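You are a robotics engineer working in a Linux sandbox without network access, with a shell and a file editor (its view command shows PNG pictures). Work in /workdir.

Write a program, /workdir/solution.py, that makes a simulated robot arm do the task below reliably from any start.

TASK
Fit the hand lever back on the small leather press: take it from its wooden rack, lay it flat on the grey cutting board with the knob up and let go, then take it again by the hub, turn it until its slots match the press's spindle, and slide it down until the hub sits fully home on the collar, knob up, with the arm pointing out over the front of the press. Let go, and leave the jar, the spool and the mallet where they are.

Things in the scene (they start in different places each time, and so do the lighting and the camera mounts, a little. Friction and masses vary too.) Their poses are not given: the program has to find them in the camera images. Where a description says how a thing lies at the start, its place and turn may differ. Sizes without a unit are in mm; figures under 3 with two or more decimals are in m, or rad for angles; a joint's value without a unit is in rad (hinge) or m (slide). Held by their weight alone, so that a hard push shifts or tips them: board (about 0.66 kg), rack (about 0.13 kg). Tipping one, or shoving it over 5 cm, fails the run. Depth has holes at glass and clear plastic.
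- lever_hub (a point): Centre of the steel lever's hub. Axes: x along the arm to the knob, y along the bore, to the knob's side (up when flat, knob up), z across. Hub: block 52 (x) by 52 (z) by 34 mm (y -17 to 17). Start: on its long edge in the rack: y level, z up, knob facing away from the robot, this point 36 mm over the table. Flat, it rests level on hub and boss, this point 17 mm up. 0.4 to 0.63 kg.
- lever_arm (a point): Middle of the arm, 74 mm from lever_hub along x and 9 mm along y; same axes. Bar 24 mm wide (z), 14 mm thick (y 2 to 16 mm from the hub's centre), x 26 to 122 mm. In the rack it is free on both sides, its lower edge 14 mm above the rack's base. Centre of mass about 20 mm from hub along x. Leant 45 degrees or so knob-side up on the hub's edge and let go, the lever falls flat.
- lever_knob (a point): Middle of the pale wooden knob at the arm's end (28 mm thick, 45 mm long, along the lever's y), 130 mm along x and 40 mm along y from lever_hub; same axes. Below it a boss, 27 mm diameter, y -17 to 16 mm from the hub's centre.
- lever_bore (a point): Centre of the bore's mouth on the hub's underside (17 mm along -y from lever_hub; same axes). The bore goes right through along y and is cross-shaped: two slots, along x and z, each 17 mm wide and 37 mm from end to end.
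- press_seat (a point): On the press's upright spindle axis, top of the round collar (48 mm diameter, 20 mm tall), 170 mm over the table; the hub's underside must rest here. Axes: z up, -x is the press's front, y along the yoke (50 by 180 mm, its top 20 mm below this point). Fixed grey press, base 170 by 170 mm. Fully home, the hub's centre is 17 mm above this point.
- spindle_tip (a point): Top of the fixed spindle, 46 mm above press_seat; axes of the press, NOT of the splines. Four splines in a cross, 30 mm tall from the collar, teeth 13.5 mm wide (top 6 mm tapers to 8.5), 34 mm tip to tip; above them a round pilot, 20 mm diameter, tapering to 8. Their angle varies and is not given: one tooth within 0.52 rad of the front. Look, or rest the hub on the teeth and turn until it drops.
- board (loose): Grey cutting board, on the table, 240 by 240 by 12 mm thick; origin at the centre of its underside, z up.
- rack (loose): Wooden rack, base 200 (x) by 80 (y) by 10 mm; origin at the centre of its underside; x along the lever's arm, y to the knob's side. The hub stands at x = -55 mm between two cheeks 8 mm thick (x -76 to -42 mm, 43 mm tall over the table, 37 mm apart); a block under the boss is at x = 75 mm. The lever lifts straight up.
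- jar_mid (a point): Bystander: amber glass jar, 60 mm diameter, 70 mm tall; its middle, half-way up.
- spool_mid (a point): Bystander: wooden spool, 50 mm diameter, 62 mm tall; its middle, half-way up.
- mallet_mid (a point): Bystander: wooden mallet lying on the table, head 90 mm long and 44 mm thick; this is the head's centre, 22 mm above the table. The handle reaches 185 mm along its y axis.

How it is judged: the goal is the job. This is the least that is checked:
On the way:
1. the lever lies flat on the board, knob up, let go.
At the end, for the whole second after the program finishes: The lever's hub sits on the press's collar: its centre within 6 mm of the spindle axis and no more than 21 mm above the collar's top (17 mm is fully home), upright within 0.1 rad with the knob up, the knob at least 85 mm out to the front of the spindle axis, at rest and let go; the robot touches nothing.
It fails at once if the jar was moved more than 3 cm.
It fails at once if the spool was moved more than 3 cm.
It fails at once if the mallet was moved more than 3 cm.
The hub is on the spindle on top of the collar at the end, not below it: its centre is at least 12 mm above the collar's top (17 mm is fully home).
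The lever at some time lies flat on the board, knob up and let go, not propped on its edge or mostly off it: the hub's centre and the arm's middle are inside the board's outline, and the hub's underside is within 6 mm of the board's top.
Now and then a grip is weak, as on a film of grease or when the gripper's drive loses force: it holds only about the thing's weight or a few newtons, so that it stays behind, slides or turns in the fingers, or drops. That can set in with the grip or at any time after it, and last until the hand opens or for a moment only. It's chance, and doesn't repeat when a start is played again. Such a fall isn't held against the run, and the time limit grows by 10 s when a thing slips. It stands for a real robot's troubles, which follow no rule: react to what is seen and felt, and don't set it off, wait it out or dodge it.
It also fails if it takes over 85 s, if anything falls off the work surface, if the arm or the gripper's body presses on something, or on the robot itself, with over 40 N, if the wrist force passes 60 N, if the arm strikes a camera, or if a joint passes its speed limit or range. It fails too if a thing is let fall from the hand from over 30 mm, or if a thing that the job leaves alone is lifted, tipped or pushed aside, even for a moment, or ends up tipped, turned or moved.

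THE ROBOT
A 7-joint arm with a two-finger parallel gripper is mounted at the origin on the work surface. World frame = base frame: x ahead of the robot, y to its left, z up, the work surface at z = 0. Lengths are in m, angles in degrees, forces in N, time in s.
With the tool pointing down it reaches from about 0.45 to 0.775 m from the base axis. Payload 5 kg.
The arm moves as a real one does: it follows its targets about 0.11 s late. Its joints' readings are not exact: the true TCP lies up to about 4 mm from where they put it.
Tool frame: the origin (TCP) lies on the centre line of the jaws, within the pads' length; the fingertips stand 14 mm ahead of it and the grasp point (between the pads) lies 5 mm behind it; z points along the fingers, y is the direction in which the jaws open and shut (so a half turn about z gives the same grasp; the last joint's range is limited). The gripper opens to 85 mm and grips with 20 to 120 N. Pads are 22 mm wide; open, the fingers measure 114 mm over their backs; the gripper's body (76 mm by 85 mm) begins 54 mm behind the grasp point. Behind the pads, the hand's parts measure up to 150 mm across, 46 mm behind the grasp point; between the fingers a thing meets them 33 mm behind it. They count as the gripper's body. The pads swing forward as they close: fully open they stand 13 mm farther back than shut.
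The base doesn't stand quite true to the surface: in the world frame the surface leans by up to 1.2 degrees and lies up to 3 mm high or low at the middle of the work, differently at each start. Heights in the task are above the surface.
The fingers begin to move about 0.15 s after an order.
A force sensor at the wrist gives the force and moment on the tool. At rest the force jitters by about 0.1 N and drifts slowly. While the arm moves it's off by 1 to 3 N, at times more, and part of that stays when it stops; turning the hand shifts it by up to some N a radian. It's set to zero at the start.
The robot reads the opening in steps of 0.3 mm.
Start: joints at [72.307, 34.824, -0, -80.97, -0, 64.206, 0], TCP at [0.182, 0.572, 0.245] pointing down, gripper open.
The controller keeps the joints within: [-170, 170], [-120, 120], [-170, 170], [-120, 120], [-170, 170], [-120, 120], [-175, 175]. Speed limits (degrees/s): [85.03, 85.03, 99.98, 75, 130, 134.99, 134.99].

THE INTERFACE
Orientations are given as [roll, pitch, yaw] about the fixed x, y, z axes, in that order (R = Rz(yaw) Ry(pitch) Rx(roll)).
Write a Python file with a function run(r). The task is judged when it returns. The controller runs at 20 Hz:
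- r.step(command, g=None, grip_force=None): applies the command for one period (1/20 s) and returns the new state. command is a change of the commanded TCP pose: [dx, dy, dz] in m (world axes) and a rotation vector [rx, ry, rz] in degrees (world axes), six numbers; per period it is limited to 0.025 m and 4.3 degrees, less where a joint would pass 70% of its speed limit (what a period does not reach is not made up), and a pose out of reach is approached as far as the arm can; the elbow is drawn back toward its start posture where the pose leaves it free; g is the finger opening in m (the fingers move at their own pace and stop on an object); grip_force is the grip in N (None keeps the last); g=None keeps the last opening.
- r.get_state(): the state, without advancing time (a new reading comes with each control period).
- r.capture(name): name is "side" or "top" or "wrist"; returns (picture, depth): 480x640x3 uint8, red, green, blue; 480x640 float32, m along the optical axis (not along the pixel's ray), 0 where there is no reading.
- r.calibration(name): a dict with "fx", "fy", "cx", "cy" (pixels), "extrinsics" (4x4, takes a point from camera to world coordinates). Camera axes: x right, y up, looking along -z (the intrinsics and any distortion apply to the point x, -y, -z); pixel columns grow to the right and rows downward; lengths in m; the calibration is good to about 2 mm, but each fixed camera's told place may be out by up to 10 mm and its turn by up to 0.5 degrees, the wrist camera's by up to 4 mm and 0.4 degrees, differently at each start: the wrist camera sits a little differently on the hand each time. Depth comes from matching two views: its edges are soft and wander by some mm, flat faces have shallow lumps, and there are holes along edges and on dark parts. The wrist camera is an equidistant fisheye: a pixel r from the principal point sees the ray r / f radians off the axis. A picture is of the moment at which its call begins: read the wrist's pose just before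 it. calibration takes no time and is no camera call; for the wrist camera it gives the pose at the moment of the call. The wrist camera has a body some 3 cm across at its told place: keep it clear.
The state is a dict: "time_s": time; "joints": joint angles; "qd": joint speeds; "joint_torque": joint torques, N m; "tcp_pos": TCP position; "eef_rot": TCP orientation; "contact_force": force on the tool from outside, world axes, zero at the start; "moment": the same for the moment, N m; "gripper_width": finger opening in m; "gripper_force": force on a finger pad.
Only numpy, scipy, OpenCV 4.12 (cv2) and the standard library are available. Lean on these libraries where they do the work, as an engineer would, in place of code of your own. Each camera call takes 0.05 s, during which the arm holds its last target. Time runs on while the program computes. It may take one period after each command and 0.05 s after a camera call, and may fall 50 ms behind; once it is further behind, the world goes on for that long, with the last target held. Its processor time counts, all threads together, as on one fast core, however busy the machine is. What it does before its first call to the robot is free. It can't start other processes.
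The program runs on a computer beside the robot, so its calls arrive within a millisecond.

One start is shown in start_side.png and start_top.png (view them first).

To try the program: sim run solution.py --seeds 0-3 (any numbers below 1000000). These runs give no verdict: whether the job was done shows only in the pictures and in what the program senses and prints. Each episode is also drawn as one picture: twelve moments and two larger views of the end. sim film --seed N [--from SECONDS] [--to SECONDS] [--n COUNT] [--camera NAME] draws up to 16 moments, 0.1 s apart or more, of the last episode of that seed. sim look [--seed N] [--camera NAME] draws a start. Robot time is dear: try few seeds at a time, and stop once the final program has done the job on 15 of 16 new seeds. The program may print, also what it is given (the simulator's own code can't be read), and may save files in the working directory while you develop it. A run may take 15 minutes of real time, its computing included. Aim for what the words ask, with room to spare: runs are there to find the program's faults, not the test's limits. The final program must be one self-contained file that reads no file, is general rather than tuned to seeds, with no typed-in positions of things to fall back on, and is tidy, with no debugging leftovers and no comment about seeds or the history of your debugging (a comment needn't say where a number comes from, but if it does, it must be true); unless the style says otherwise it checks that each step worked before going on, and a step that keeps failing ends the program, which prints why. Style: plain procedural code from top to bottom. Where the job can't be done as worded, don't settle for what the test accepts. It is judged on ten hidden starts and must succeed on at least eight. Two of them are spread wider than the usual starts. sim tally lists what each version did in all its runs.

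View /workdir/start_side.png

View /workdir/start_top.png

```bash
cd /workdir; ls -la; sim --help; sim run --help; nproc; python3 -V
```

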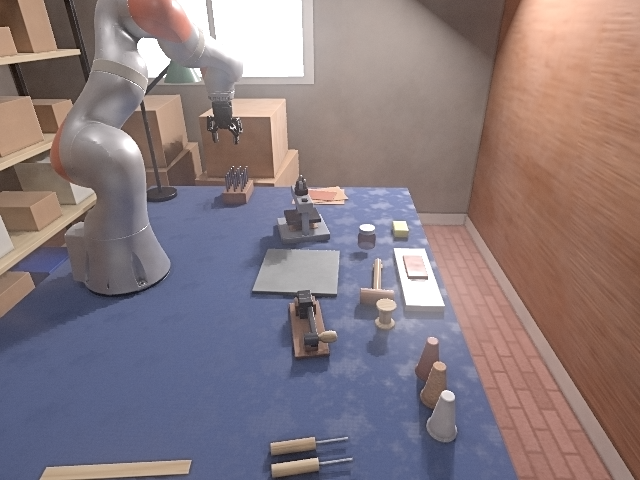

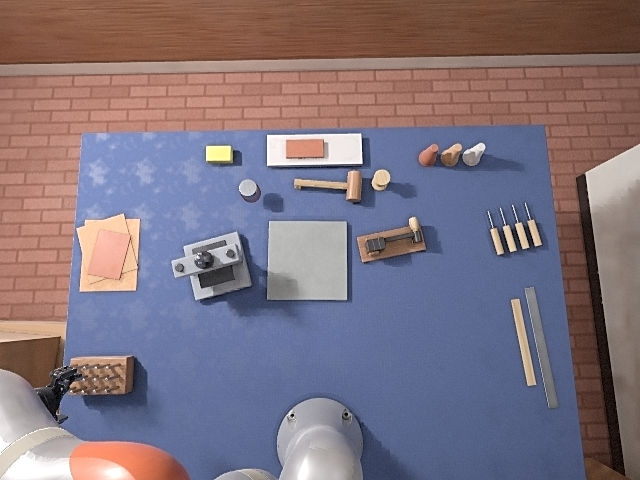

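```text
total 820
drwxr-xr-x  3 agent agent   4096 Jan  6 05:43 .
drwxr-xr-x 23 root  root    4096 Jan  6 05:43 ..
drwxr-xr-x  2 agent agent   4096 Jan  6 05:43 pics
-rw-r--r--  1 agent agent 393782 Jan  1  1970 start_side.png
-rw-r--r--  1 agent agent 427375 Jan  1  1970 start_top.png
usage: sim [-h] {run,look,film,tally} ...

positional arguments:
  {run,look,film,tally}

options:
  -h, --help            show this help message and exit
usage: sim run [-h] [--seeds SEEDS] [--film] program

positional arguments:
  program

options:
  -h, --help     show this help message and exit
  --seeds SEEDS
  --film
4
Python 3.13.15
```

```bash
cd /workdir; sim look --help; sim film --help; for s in 1 2 3 4 5 6; do sim look --seed $s --camera top; done; sim look --seed 1 --camera wrist; ls pics
```

```text
usage: sim look [-h] [--seed SEED] [--camera CAMERA]

options:
  -h, --help       show this help message and exit
  --seed SEED
  --camera CAMERA
usage: sim film [-h] [--seed SEED] [--from START] [--to STOP] [--n N]
                [--camera CAMERA]

options:
  -h, --help       show this help message and exit
  --seed SEED
  --from START
  --to STOP
  --n N
  --camera CAMERA
picture: /workdir/pics/look_1.png
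picture: /workdir/pics/look_2.png
picture: /workdir/pics/look_3.png
picture: /workdir/pics/look_4.png
picture: /workdir/pics/look_5.png
picture: /workdir/pics/look_6.png
picture: /workdir/pics/look_7.png
look_1.png
look_2.png
look_3.png
look_4.png
look_5.png
look_6.png
look_7.png
```

```bash
cd /workdir; python3 -c "
import cv2,numpy as np
I=[cv2.imread(f'pics/look_{i}.png') for i in range(1,8)]
print([i.shape for i in I])
cv2.imwrite('m.png',np.vstack([np.hstack(I[:3]),np.hstack(I[3:6])]))"; python3 -c "import matplotlib; print(matplotlib.__version__)"
```

View /workdir/m.png

View /workdir/pics/look_7.png

```text
[(480, 640, 3), (480, 640, 3), (480, 640, 3), (480, 640, 3), (480, 640, 3), (480, 640, 3), (480, 640, 3)]
Traceback (most recent call last):
  File "<string>", line 1, in <module>
    import matplotlib; print(matplotlib.__version__)
    ^^^^^^^^^^^^^^^^^
ModuleNotFoundError: No module named 'matplotlib'
```

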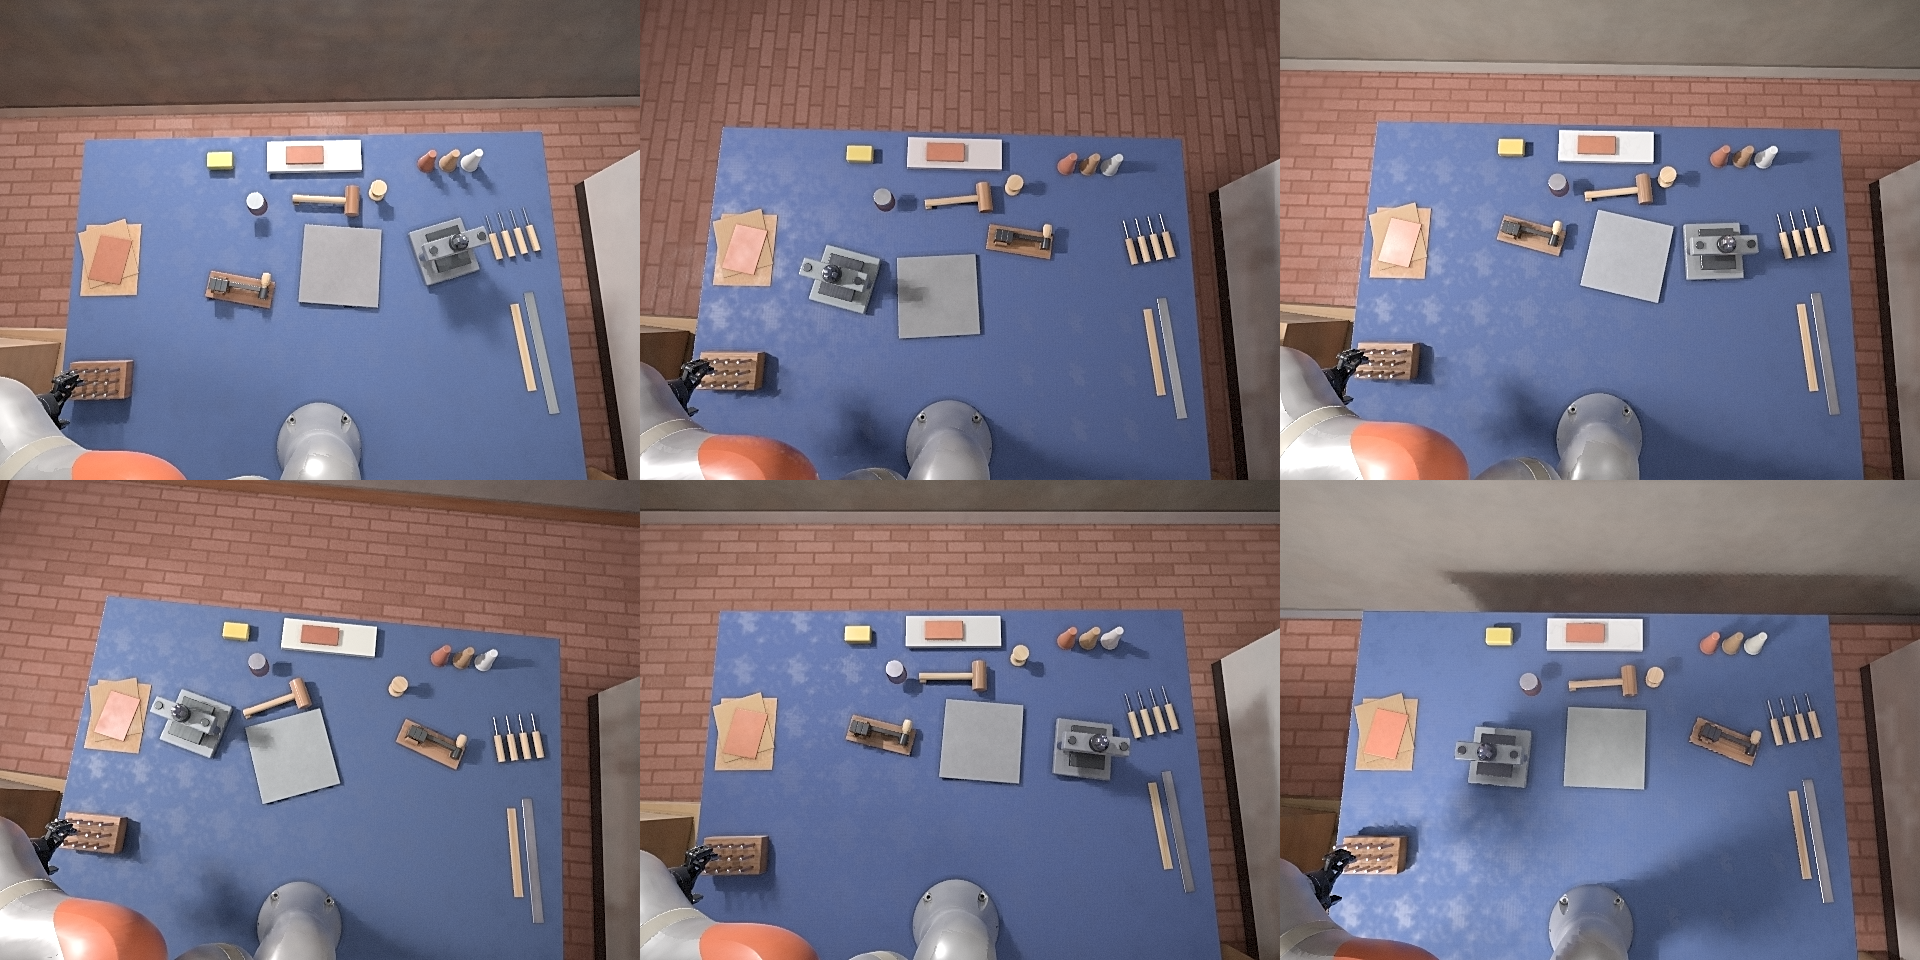

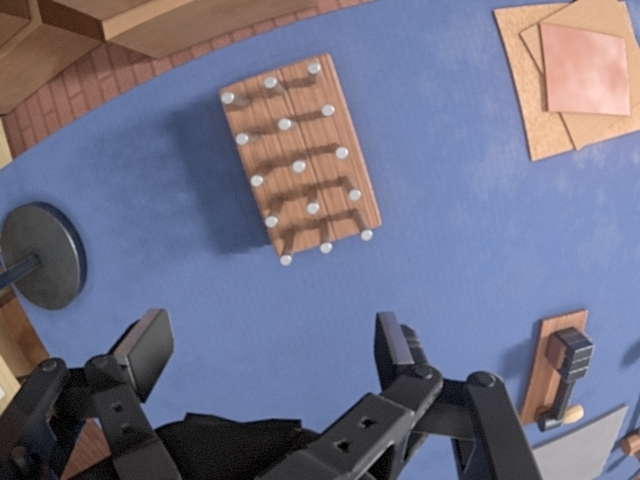

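```bash
cd /workdir; mkdir -p d; cat > grab.py <<'E'
import numpy as np, pickle, time, os
def run(r):
    s=r.get_state(); out={'s':s}
    for n in ['top','side','wrist']:
        out[n]=(r.calibration(n),)+tuple(r.capture(n))
    np.set_printoptions(precision=4,suppress=True)
    k='%08d'%(abs(out['top'][0]['extrinsics'][0][3])*1e8%1e8)
    print(k)
    if not os.listdir('/workdir/d'):
        print(s)
        for n in ['top','side','wrist']: print(out[n][0])
    pickle.dump(out,open(f'/workdir/d/s_{k}.pkl','wb'))
E
sim run grab.py --seeds 0; sim run grab.py --seeds 1-11
```

```text
seed 0: ran (1.45 s)
  peaks (forces smoothed over 0.04 s; joint_speed as a share of its limit): {'wrist_N': 0.03, 'joint_speed': 0.0}
  printed:
    36579261
    {'time_s': 0.0, 'joints': array([ 72.3056,  34.8234,   0.0033, -80.9697,  -0.    ,  64.2012,
             0.0033]), 'qd': array([-0.0605, -0.0182, -0.0376, -0.0115,  0.0324,  0.0445,  0.0005]), 'joint_torque': array([ -0.2655, -58.7284,  -0.5404,  23.7334,  -0.6461,   0.0366,
             0.0288]), 'tcp_pos': array([0.1823, 0.5716, 0.2453]), 'eef_rot': array([-179.9981,   -0.0057,   72.305 ]), 'contact_force': array([0., 0., 0.]), 'moment': array([-0.0014, -0.0009, -0.0021]), 'gripper_force': 0.0, 'gripper_width': 0.08552599999999999}
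    {'fx': 421.99285921900884, 'fy': 421.99285921900884, 'cx': 323.49504447285113, 'cy': 237.40117235912052, 'extrinsics': array([[-0.0101,  0.9826, -0.1856,  0.3658],
           [-0.9999, -0.0118, -0.0076, -0.0417],
           [-0.0097,  0.1855,  0.9826,  1.2697],
           [ 0.    ,  0.    ,  0.    ,  1.    ]])}
    {'fx': 406.5772811354997, 'fy': 406.5772811354997, 'cx': 317.5073290626532, 'cy': 236.51600818092496, 'extrinsics': array([[ 0.9969, -0.0409,  0.0673,  0.6533],
           [ 0.0785,  0.4461, -0.8915, -1.0459],
           [ 0.0064,  0.894 ,  0.4479,  0.6567],
           [ 0.    ,  0.    ,  0.    ,  1.    ]])}
    {'fx': 371.64829954431775, 'fy': 371.64829954431775, 'cx': 317.8712478412773, 'cy': 239.28589303736248, 'extrinsics': array([[ 0.953 ,  0.2881,  0.0933,  0.2221],
           [-0.3028,  0.9064,  0.2944,  0.6421],
           [ 0.0002, -0.3089,  0.9511,  0.375 ],
           [ 0.    ,  0.    ,  0.    ,  1.    ]])}
1 run
seed 1: ran (1.45 s)
  peaks (forces smoothed over 0.04 s; joint_speed as a share of its limit): {'wrist_N': 0.06, 'joint_speed': 0.0}
  printed:
    36421721
seed 2: ran (1.45 s)
  peaks (forces smoothed over 0.04 s; joint_speed as a share of its limit): {'wrist_N': 0.02, 'joint_speed': 0.0}
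  printed:
    35328369
seed 3: ran (1.45 s)
  peaks (forces smoothed over 0.04 s; joint_speed as a share of its limit): {'wrist_N': 0.05, 'joint_speed': 0.0}
  printed:
    34476216
seed 4: ran (1.45 s)
  peaks (forces smoothed over 0.04 s; joint_speed as a share of its limit): {'wrist_N': 0.02, 'joint_speed': 0.0}
  printed:
    35993304
seed 5: ran (1.45 s)
  peaks (forces smoothed over 0.04 s; joint_speed as a share of its limit): {'wrist_N': 0.02, 'joint_speed': 0.0}
  printed:
    35540103
seed 6: ran (1.45 s)
  peaks (forces smoothed over 0.04 s; joint_speed as a share of its limit): {'wrist_N': 0.02, 'joint_speed': 0.0}
  printed:
    39862132
seed 7: ran (1.45 s)
  peaks (forces smoothed over 0.04 s; joint_speed as a share of its limit): {'wrist_N': 0.03, 'joint_speed': 0.0}
  printed:
    32679546
seed 8: ran (1.45 s)
  peaks (forces smoothed over 0.04 s; joint_speed as a share of its limit): {'wrist_N': 0.03, 'joint_speed': 0.0}
  printed:
    38578499
seed 9: ran (1.45 s)
  peaks (forces smoothed over 0.04 s; joint_speed as a share of its limit): {'wrist_N': 0.03, 'joint_speed': 0.0}
  printed:
    37525813
seed 10: ran (1.45 s)
  peaks (forces smoothed over 0.04 s; joint_speed as a share of its limit): {'wrist_N': 0.02, 'joint_speed': 0.0}
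  printed:
    39973920
seed 11: ran (1.45 s)
  peaks (forces smoothed over 0.04 s; joint_speed as a share of its limit): {'wrist_N': 0.02, 'joint_speed': 0.0}
  printed:
    33969548
11 run
```

```bash
cd /workdir; i=0; for k in 36579261 36421721 35328369 34476216 35993304 35540103 39862132 32679546 38578499 37525813 39973920 33969548; do mv d/s_$k.pkl d/s$i.pkl; i=$((i+1)); done
cat > lib.py <<'E'
import numpy as np, cv2, pickle
from scipy.spatial.transform import Rotation as Rot
np.set_printoptions(precision=4,suppress=True,linewidth=150)
def cloud(cal,depth,fish=False):
    v,u=np.mgrid[:480,:640]
    x=(u-cal['cx'])/cal['fx'];y=(v-cal['cy'])/cal['fy']
    if fish:
        t=np.hypot(x,y)+1e-9;k=np.tan(t)/t;x=x*k;y=y*k
    P=np.stack([x*depth,-y*depth,-depth],-1);E=np.array(cal['extrinsics'])
    return P@E[:3,:3].T+E[:3,3]
def ortho(P,rgb,ok,x0,x1,y0,y1,res,z0,z1):
    p=P[ok];c=rgb[ok];o=np.argsort(p[:,2]);p=p[o];c=c[o]
    H=int((x1-x0)/res);W=int((y1-y0)/res)
    i=((x1-p[:,0])/res).astype(int);j=((y1-p[:,1])/res).astype(int)
    k=(i>=0)&(i<H)&(j>=0)&(j<W)
    a=np.zeros((H,W,3),np.uint8);b=a.copy()
    a[i[k],j[k]]=c[k][:,::-1]
    b[i[k],j[k]]=cv2.applyColorMap((np.clip((p[k,2]-z0)/(z1-z0),0,1)*255).astype(np.uint8)[:,None],cv2.COLORMAP_TURBO)[:,0]
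    return a,b
E
python3 -c "
from lib import *
rows=[]
for s in [0,4,7,8,9,10,11,1]:
    d=pickle.load(open(f'd/s{s}.pkl','rb'))
    cal,rgb,dep=d['top'];P=cloud(cal,dep)
    a,b=ortho(P,rgb,dep>0,.3,.95,-.65,.65,.0033,-.01,.1)
    rows.append(np.hstack([a,b]))
    st=d['s'];R=Rot.from_euler('xyz',st['eef_rot'],degrees=True).as_matrix();E=d['wrist'][0]['extrinsics']
    print(R.T@(E[:3,3]-st['tcp_pos']),R.T@-E[:3,2],R.T@E[:3,0])
cv2.imwrite('m.png',np.hstack([np.vstack(rows[:4]),np.vstack(rows[4:])]))
"
```

View /workdir/m.png

```text
[ 0.0792  0.0165 -0.1297] [-0.309   0.0006  0.9511] [ 0.0012  1.     -0.0003]
[ 0.0792  0.0165 -0.1297] [-0.3089  0.0006  0.9511] [ 0.001   1.     -0.0003]
[ 0.0792  0.0165 -0.1297] [-0.3088  0.0006  0.9511] [ 0.0011  1.     -0.0003]
[ 0.0792  0.0164 -0.1297] [-0.3088  0.0006  0.9511] [ 0.0012  1.     -0.0003]
[ 0.0792  0.0165 -0.1296] [-0.3089  0.0005  0.9511] [ 0.001   1.     -0.0003]
[ 0.0792  0.0165 -0.1297] [-0.3089  0.0006  0.9511] [ 0.0011  1.     -0.0003]
[ 0.0793  0.0165 -0.1297] [-0.3087  0.0006  0.9511] [ 0.0011  1.     -0.0003]
[ 0.0792  0.0165 -0.1297] [-0.3088  0.0006  0.9511] [ 0.0011  1.     -0.0003]
```

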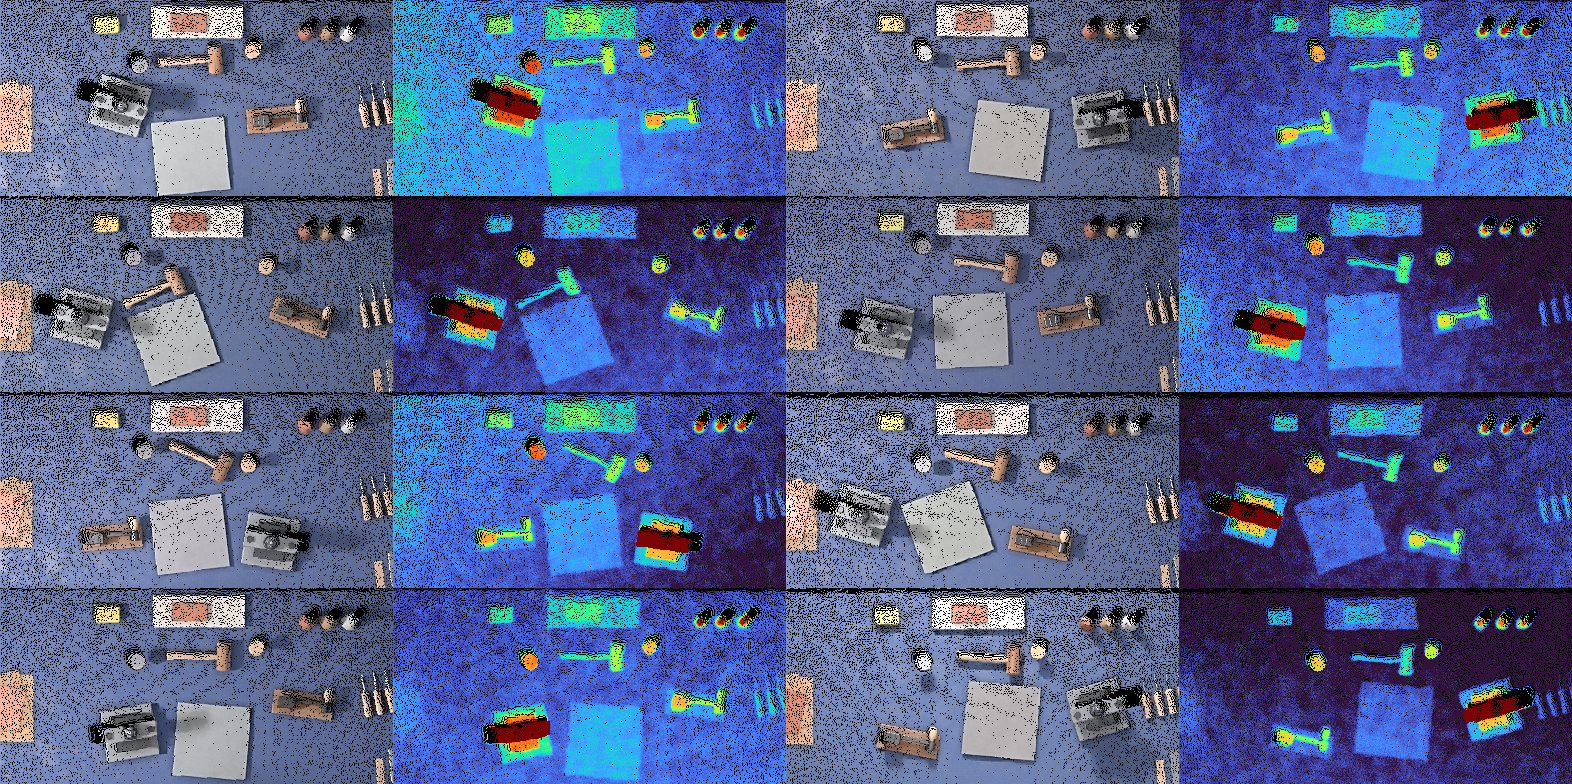

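```bash
cd /workdir; cat > base.py <<'E'
import cv2
import numpy as np
from scipy import ndimage
from scipy.optimize import least_squares
from scipy.spatial.transform import Rotation as Rot

DT = 0.05
UP = np.array([0.0, 0.0, 1.0])
DOWN = Rot.from_euler("x", np.pi)

def wrap(a, period=2 * np.pi):
    return (a + period / 2) % period - period / 2
def heading(v):
    return np.arctan2(v[1], v[0])
def turn(a):
    return Rot.from_euler("z", a)
def tool_pose(r):
    s = r.get_state()
    return np.array(s["tcp_pos"]), Rot.from_euler("xyz", s["eef_rot"], degrees=True)
def wait(r, seconds):
    for _ in range(round(seconds / DT)):
        r.step(np.zeros(6))
def to_polar(p, R):
    swing = Rot.align_vectors([R.apply(UP)], [-UP])[0]
    yaw = heading((swing.inv() * R).apply([1, 0, 0]))
    return np.r_[np.hypot(*p[:2]), heading(p), p[2], wrap(yaw - heading(p)), swing.as_rotvec()]
def from_polar(c):
    return (np.array([c[0] * np.cos(c[1]), c[0] * np.sin(c[1]), c[2]]),
            Rot.from_rotvec(c[4:]) * turn(c[1] + c[3]) * DOWN)
def move(r, p, R, speed=0.3, spin=1.3):
    for _ in range(3):
        p0, R0 = tool_pose(r)
        a, b = to_polar(p0, R0), to_polar(p, R)
        d = b - a
        length = np.linalg.norm([d[0], d[1] * max(a[0], b[0]), d[2]])
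        angle = np.linalg.norm([max(abs(d[3]), abs(d[1] + d[3])), *d[4:]])
        print('move',_,r.get_state()['time_s'],length,angle,r.get_state()['joints'])
        if length < 0.0007 and angle < 0.005:
            return
        n = int(np.ceil((1.57 * max(length / speed, angle / spin) + 0.15) / DT))
        for s in (1 - np.cos(np.pi * np.arange(1, n + 1) / n)) / 2:
            p1, R1 = from_polar(a + s * d)
            r.step(np.r_[p1 - p0, (R1 * R0.inv()).as_rotvec(degrees=True)])
            p0, R0 = p1, R1
        wait(r, 0.3)
def point_cloud(r, name):
    cal = r.calibration(name)
    picture, depth = r.capture(name)
    v, u = np.indices(depth.shape, dtype=np.float32)
    x, y = (u - cal["cx"]) / cal["fx"], (v - cal["cy"]) / cal["fy"]
    if name == "wrist":
        angle = np.hypot(x, y) + 1e-9
        x, y = x * np.tan(angle) / angle, y * np.tan(angle) / angle
    E = np.asarray(cal["extrinsics"])
    seen = depth > 0
    return np.stack([x * depth, -y * depth, -depth], -1)[seen] @ E[:3, :3].T + E[:3, 3], picture[seen]
def fit_plane(P):
    A = np.c_[P[:, :2], np.ones(len(P))]
    plane = np.array([0, 0, np.median(P[:, 2])])
    for band in (0.02, 0.01, 0.006, 0.004, 0.003):
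        k = abs(A @ plane - P[:, 2]) < band
        plane = np.linalg.lstsq(A[k], P[k, 2], rcond=None)[0]
    return plane
CELL=0.004
ORG=np.array([0.24,-0.64]); SHAPE=(175,320)
def height_map(P,plane):
    h=P[:,2]-P[:,:2]@plane[:2]-plane[2]
    ij=np.floor((P[:,:2]-ORG)/CELL).astype(int)
    k=((ij>=0)&(ij<SHAPE)).all(1)&(h<0.24)
    H=np.full(SHAPE,-1,np.float32)
    np.maximum.at(H,tuple(ij[k].T),h[k].astype(np.float32))
    return H
def blobs(mask):
    L,n=ndimage.label(mask)
    for i in range(1,n+1):
        xy=(np.argwhere(L==i)+.5)*CELL+ORG
        if len(xy)>40:
            c,s,a=cv2.minAreaRect(xy.astype(np.float32))
            if s[0]<s[1]: a+=90
            yield np.array(c),np.array(sorted(s)[::-1]),np.radians(a)
def best(mask,size):
    return min(blobs(mask),key=lambda b:np.linalg.norm(b[1]-size))
E
cat base.py > ex1.py; cat >> ex1.py <<'E'
import pickle
def run(r):
    np.set_printoptions(precision=4,suppress=True,linewidth=150)
    P,C=point_cloud(r,'top')
    k=(P[:,0]>.24)&(P[:,0]<.94)&(abs(P[:,1])<.64)
    pl=fit_plane(P[k][::10]);H=height_map(P,pl)
    press=best(ndimage.binary_closing(H>.12),[.18,.05]);lev=best(ndimage.binary_closing(H>.03),[.175,.08])
    print(pl,press,lev)
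    out=[]
    def snap():
        out.append((r.get_state(),r.calibration('wrist'))+tuple(r.capture('wrist')))
    yaw=wrap(press[2]+np.pi/2,np.pi)
    p,R=tool_pose(r);move(r,p+[0,0,.06],R)
    R=turn(yaw)*DOWN
    move(r,np.r_[press[0],.30],R);snap()
    move(r,np.r_[press[0],.25],R);snap();snap()
    move(r,np.r_[press[0],.24]-R.apply([.06,.0165,0]),R);snap();snap()
    move(r,np.r_[press[0],.20]-R.apply([.07,.0165,0]),R);snap();snap()
    move(r,np.r_[press[0],.30]-R.apply([.06,.0165,0]),R)
    R=turn(np.pi/2)*DOWN
    move(r,np.r_[lev[0],.28],R);snap()
    move(r,np.r_[lev[0],.13]-R.apply([.02,.0165,0]),R);snap()
    pickle.dump(out,open('/workdir/d/ex1.pkl','wb'))
E
sim run ex1.py --seeds 0; python3 -c "
from lib import *
o=pickle.load(open('d/ex1.pkl','rb'))
I=[o[i][2][:,:,::-1] for i in [0,1,3,5,7,8]]
cv2.imwrite('m.png',np.vstack([np.hstack(I[:3]),np.hstack(I[3:6])]))
I=[]
for i in [0,1,3,5,7,8]:
    P=cloud(o[i][1],o[i][3],True);z0,z1=(.14,.225) if i<7 else (-.005,.08)
    b=cv2.applyColorMap((np.clip((P[...,2]-z0)/(z1-z0),0,1)*255).astype(np.uint8),cv2.COLORMAP_TURBO);b[o[i][3]==0]=255;I.append(b)
cv2.imwrite('m2.png',np.vstack([np.hstack(I[:3]),np.hstack(I[3:6])]))
import scipy;print(scipy.__version__)
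"
```

View /workdir/m.png

View /workdir/m2.png

```text
seed 0: ran (14.4 s)
  peaks (forces smoothed over 0.04 s; joint_speed as a share of its limit): {'wrist_N': 1.95, 'joint_speed': 0.5}
  printed:
    [-0.0017  0.013   0.009 ] (array([0.6043, 0.2525]), array([0.1861, 0.0582]), np.float64(1.2679118202268767)) (array([ 0.5704, -0.2675]), array([0.1738, 0.0764]), np.float64(1.6991193624055492))
    move 0 0.05 0.06 0.0 [ 72.3086  34.8223  -0.0019 -80.97     0.0006  64.2038  -0.0013]
    move 1 0.85 4.988677399417089e-05 0.0001007345313509069 [ 72.3069  31.6833  -0.0013 -76.784    0.0005  71.5339   0.0002]
    move 0 0.85 0.5699427741398974 1.5648523089781496 [ 72.3069  31.6833  -0.0013 -76.784    0.0005  71.5339   0.0002]
    move 1 4.3 4.59056453254234e-05 6.332305364290757e-05 [ 29.3401  39.9732 -12.1116 -64.7488   7.9823  76.0434  35.4148]
    move 0 4.35 0.05000962296344331 0.00014204099363363342 [ 29.2107  39.9543 -11.8812 -64.7484   7.8265  76.0371  35.4982]
    move 1 5.1 5.2630961934021033e-05 0.000103116383331045 [ 27.6489  41.9754  -8.7674 -68.4682   6.2337  69.9986  36.3211]
    move 0 5.2 0.06418836963653957 0.08238219893630669 [ 27.4984  41.9587  -8.4996 -68.4699   6.0429  69.9815  36.439 ]
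    move 1 6.0 3.556395151842097e-05 8.013957712648922e-05 [ 31.2816  38.0085  -6.1971 -76.6623   4.1859  65.5524  42.0071]
    move 0 6.1 0.04121416999776821 0.011516880257051425 [ 31.1654  37.9984  -6.0149 -76.6658   4.0623  65.5457  42.0882]
    move 1 6.8 6.013900848262686e-06 0.00010998262185107074 [ 30.9919  39.6177  -4.5716 -80.2064   3.3565  60.311   43.1619]
    move 0 6.9 0.10050949094837959 0.011523671048972483 [ 30.9049  39.6135  -4.4343 -80.2067   3.2554  60.3057  43.2288]
    move 1 7.9 2.6862538538730183e-05 0.00012525827722372295 [ 29.4791  34.871   -3.374  -72.521    2.0148  72.6654  43.4582]
    move 0 7.9 0.5780278861692387 2.790456443701402 [ 29.4791  34.871   -3.374  -72.521    2.0148  72.6654  43.4582]
    move 1 11.75 4.481202464511933e-05 0.00012799939086837936 [ -29.5156   37.0316    7.2802  -72.1967   -4.6284   71.0532 -112.1825]
    move 0 11.8 0.15227415753200474 0.0403546751383111 [ -29.4337   37.0238    7.1438  -72.196    -4.5419   71.0525 -112.2386]
    move 1 13.05 5.9326350868362536e-05 8.039597232522266e-05 [ -29.887    45.9749    3.88    -80.3841   -3.4617   53.7581 -115.1366]
seed 0 drawn, picture: /workdir/pics/film_13_0.png
1 run
1.16.1
```

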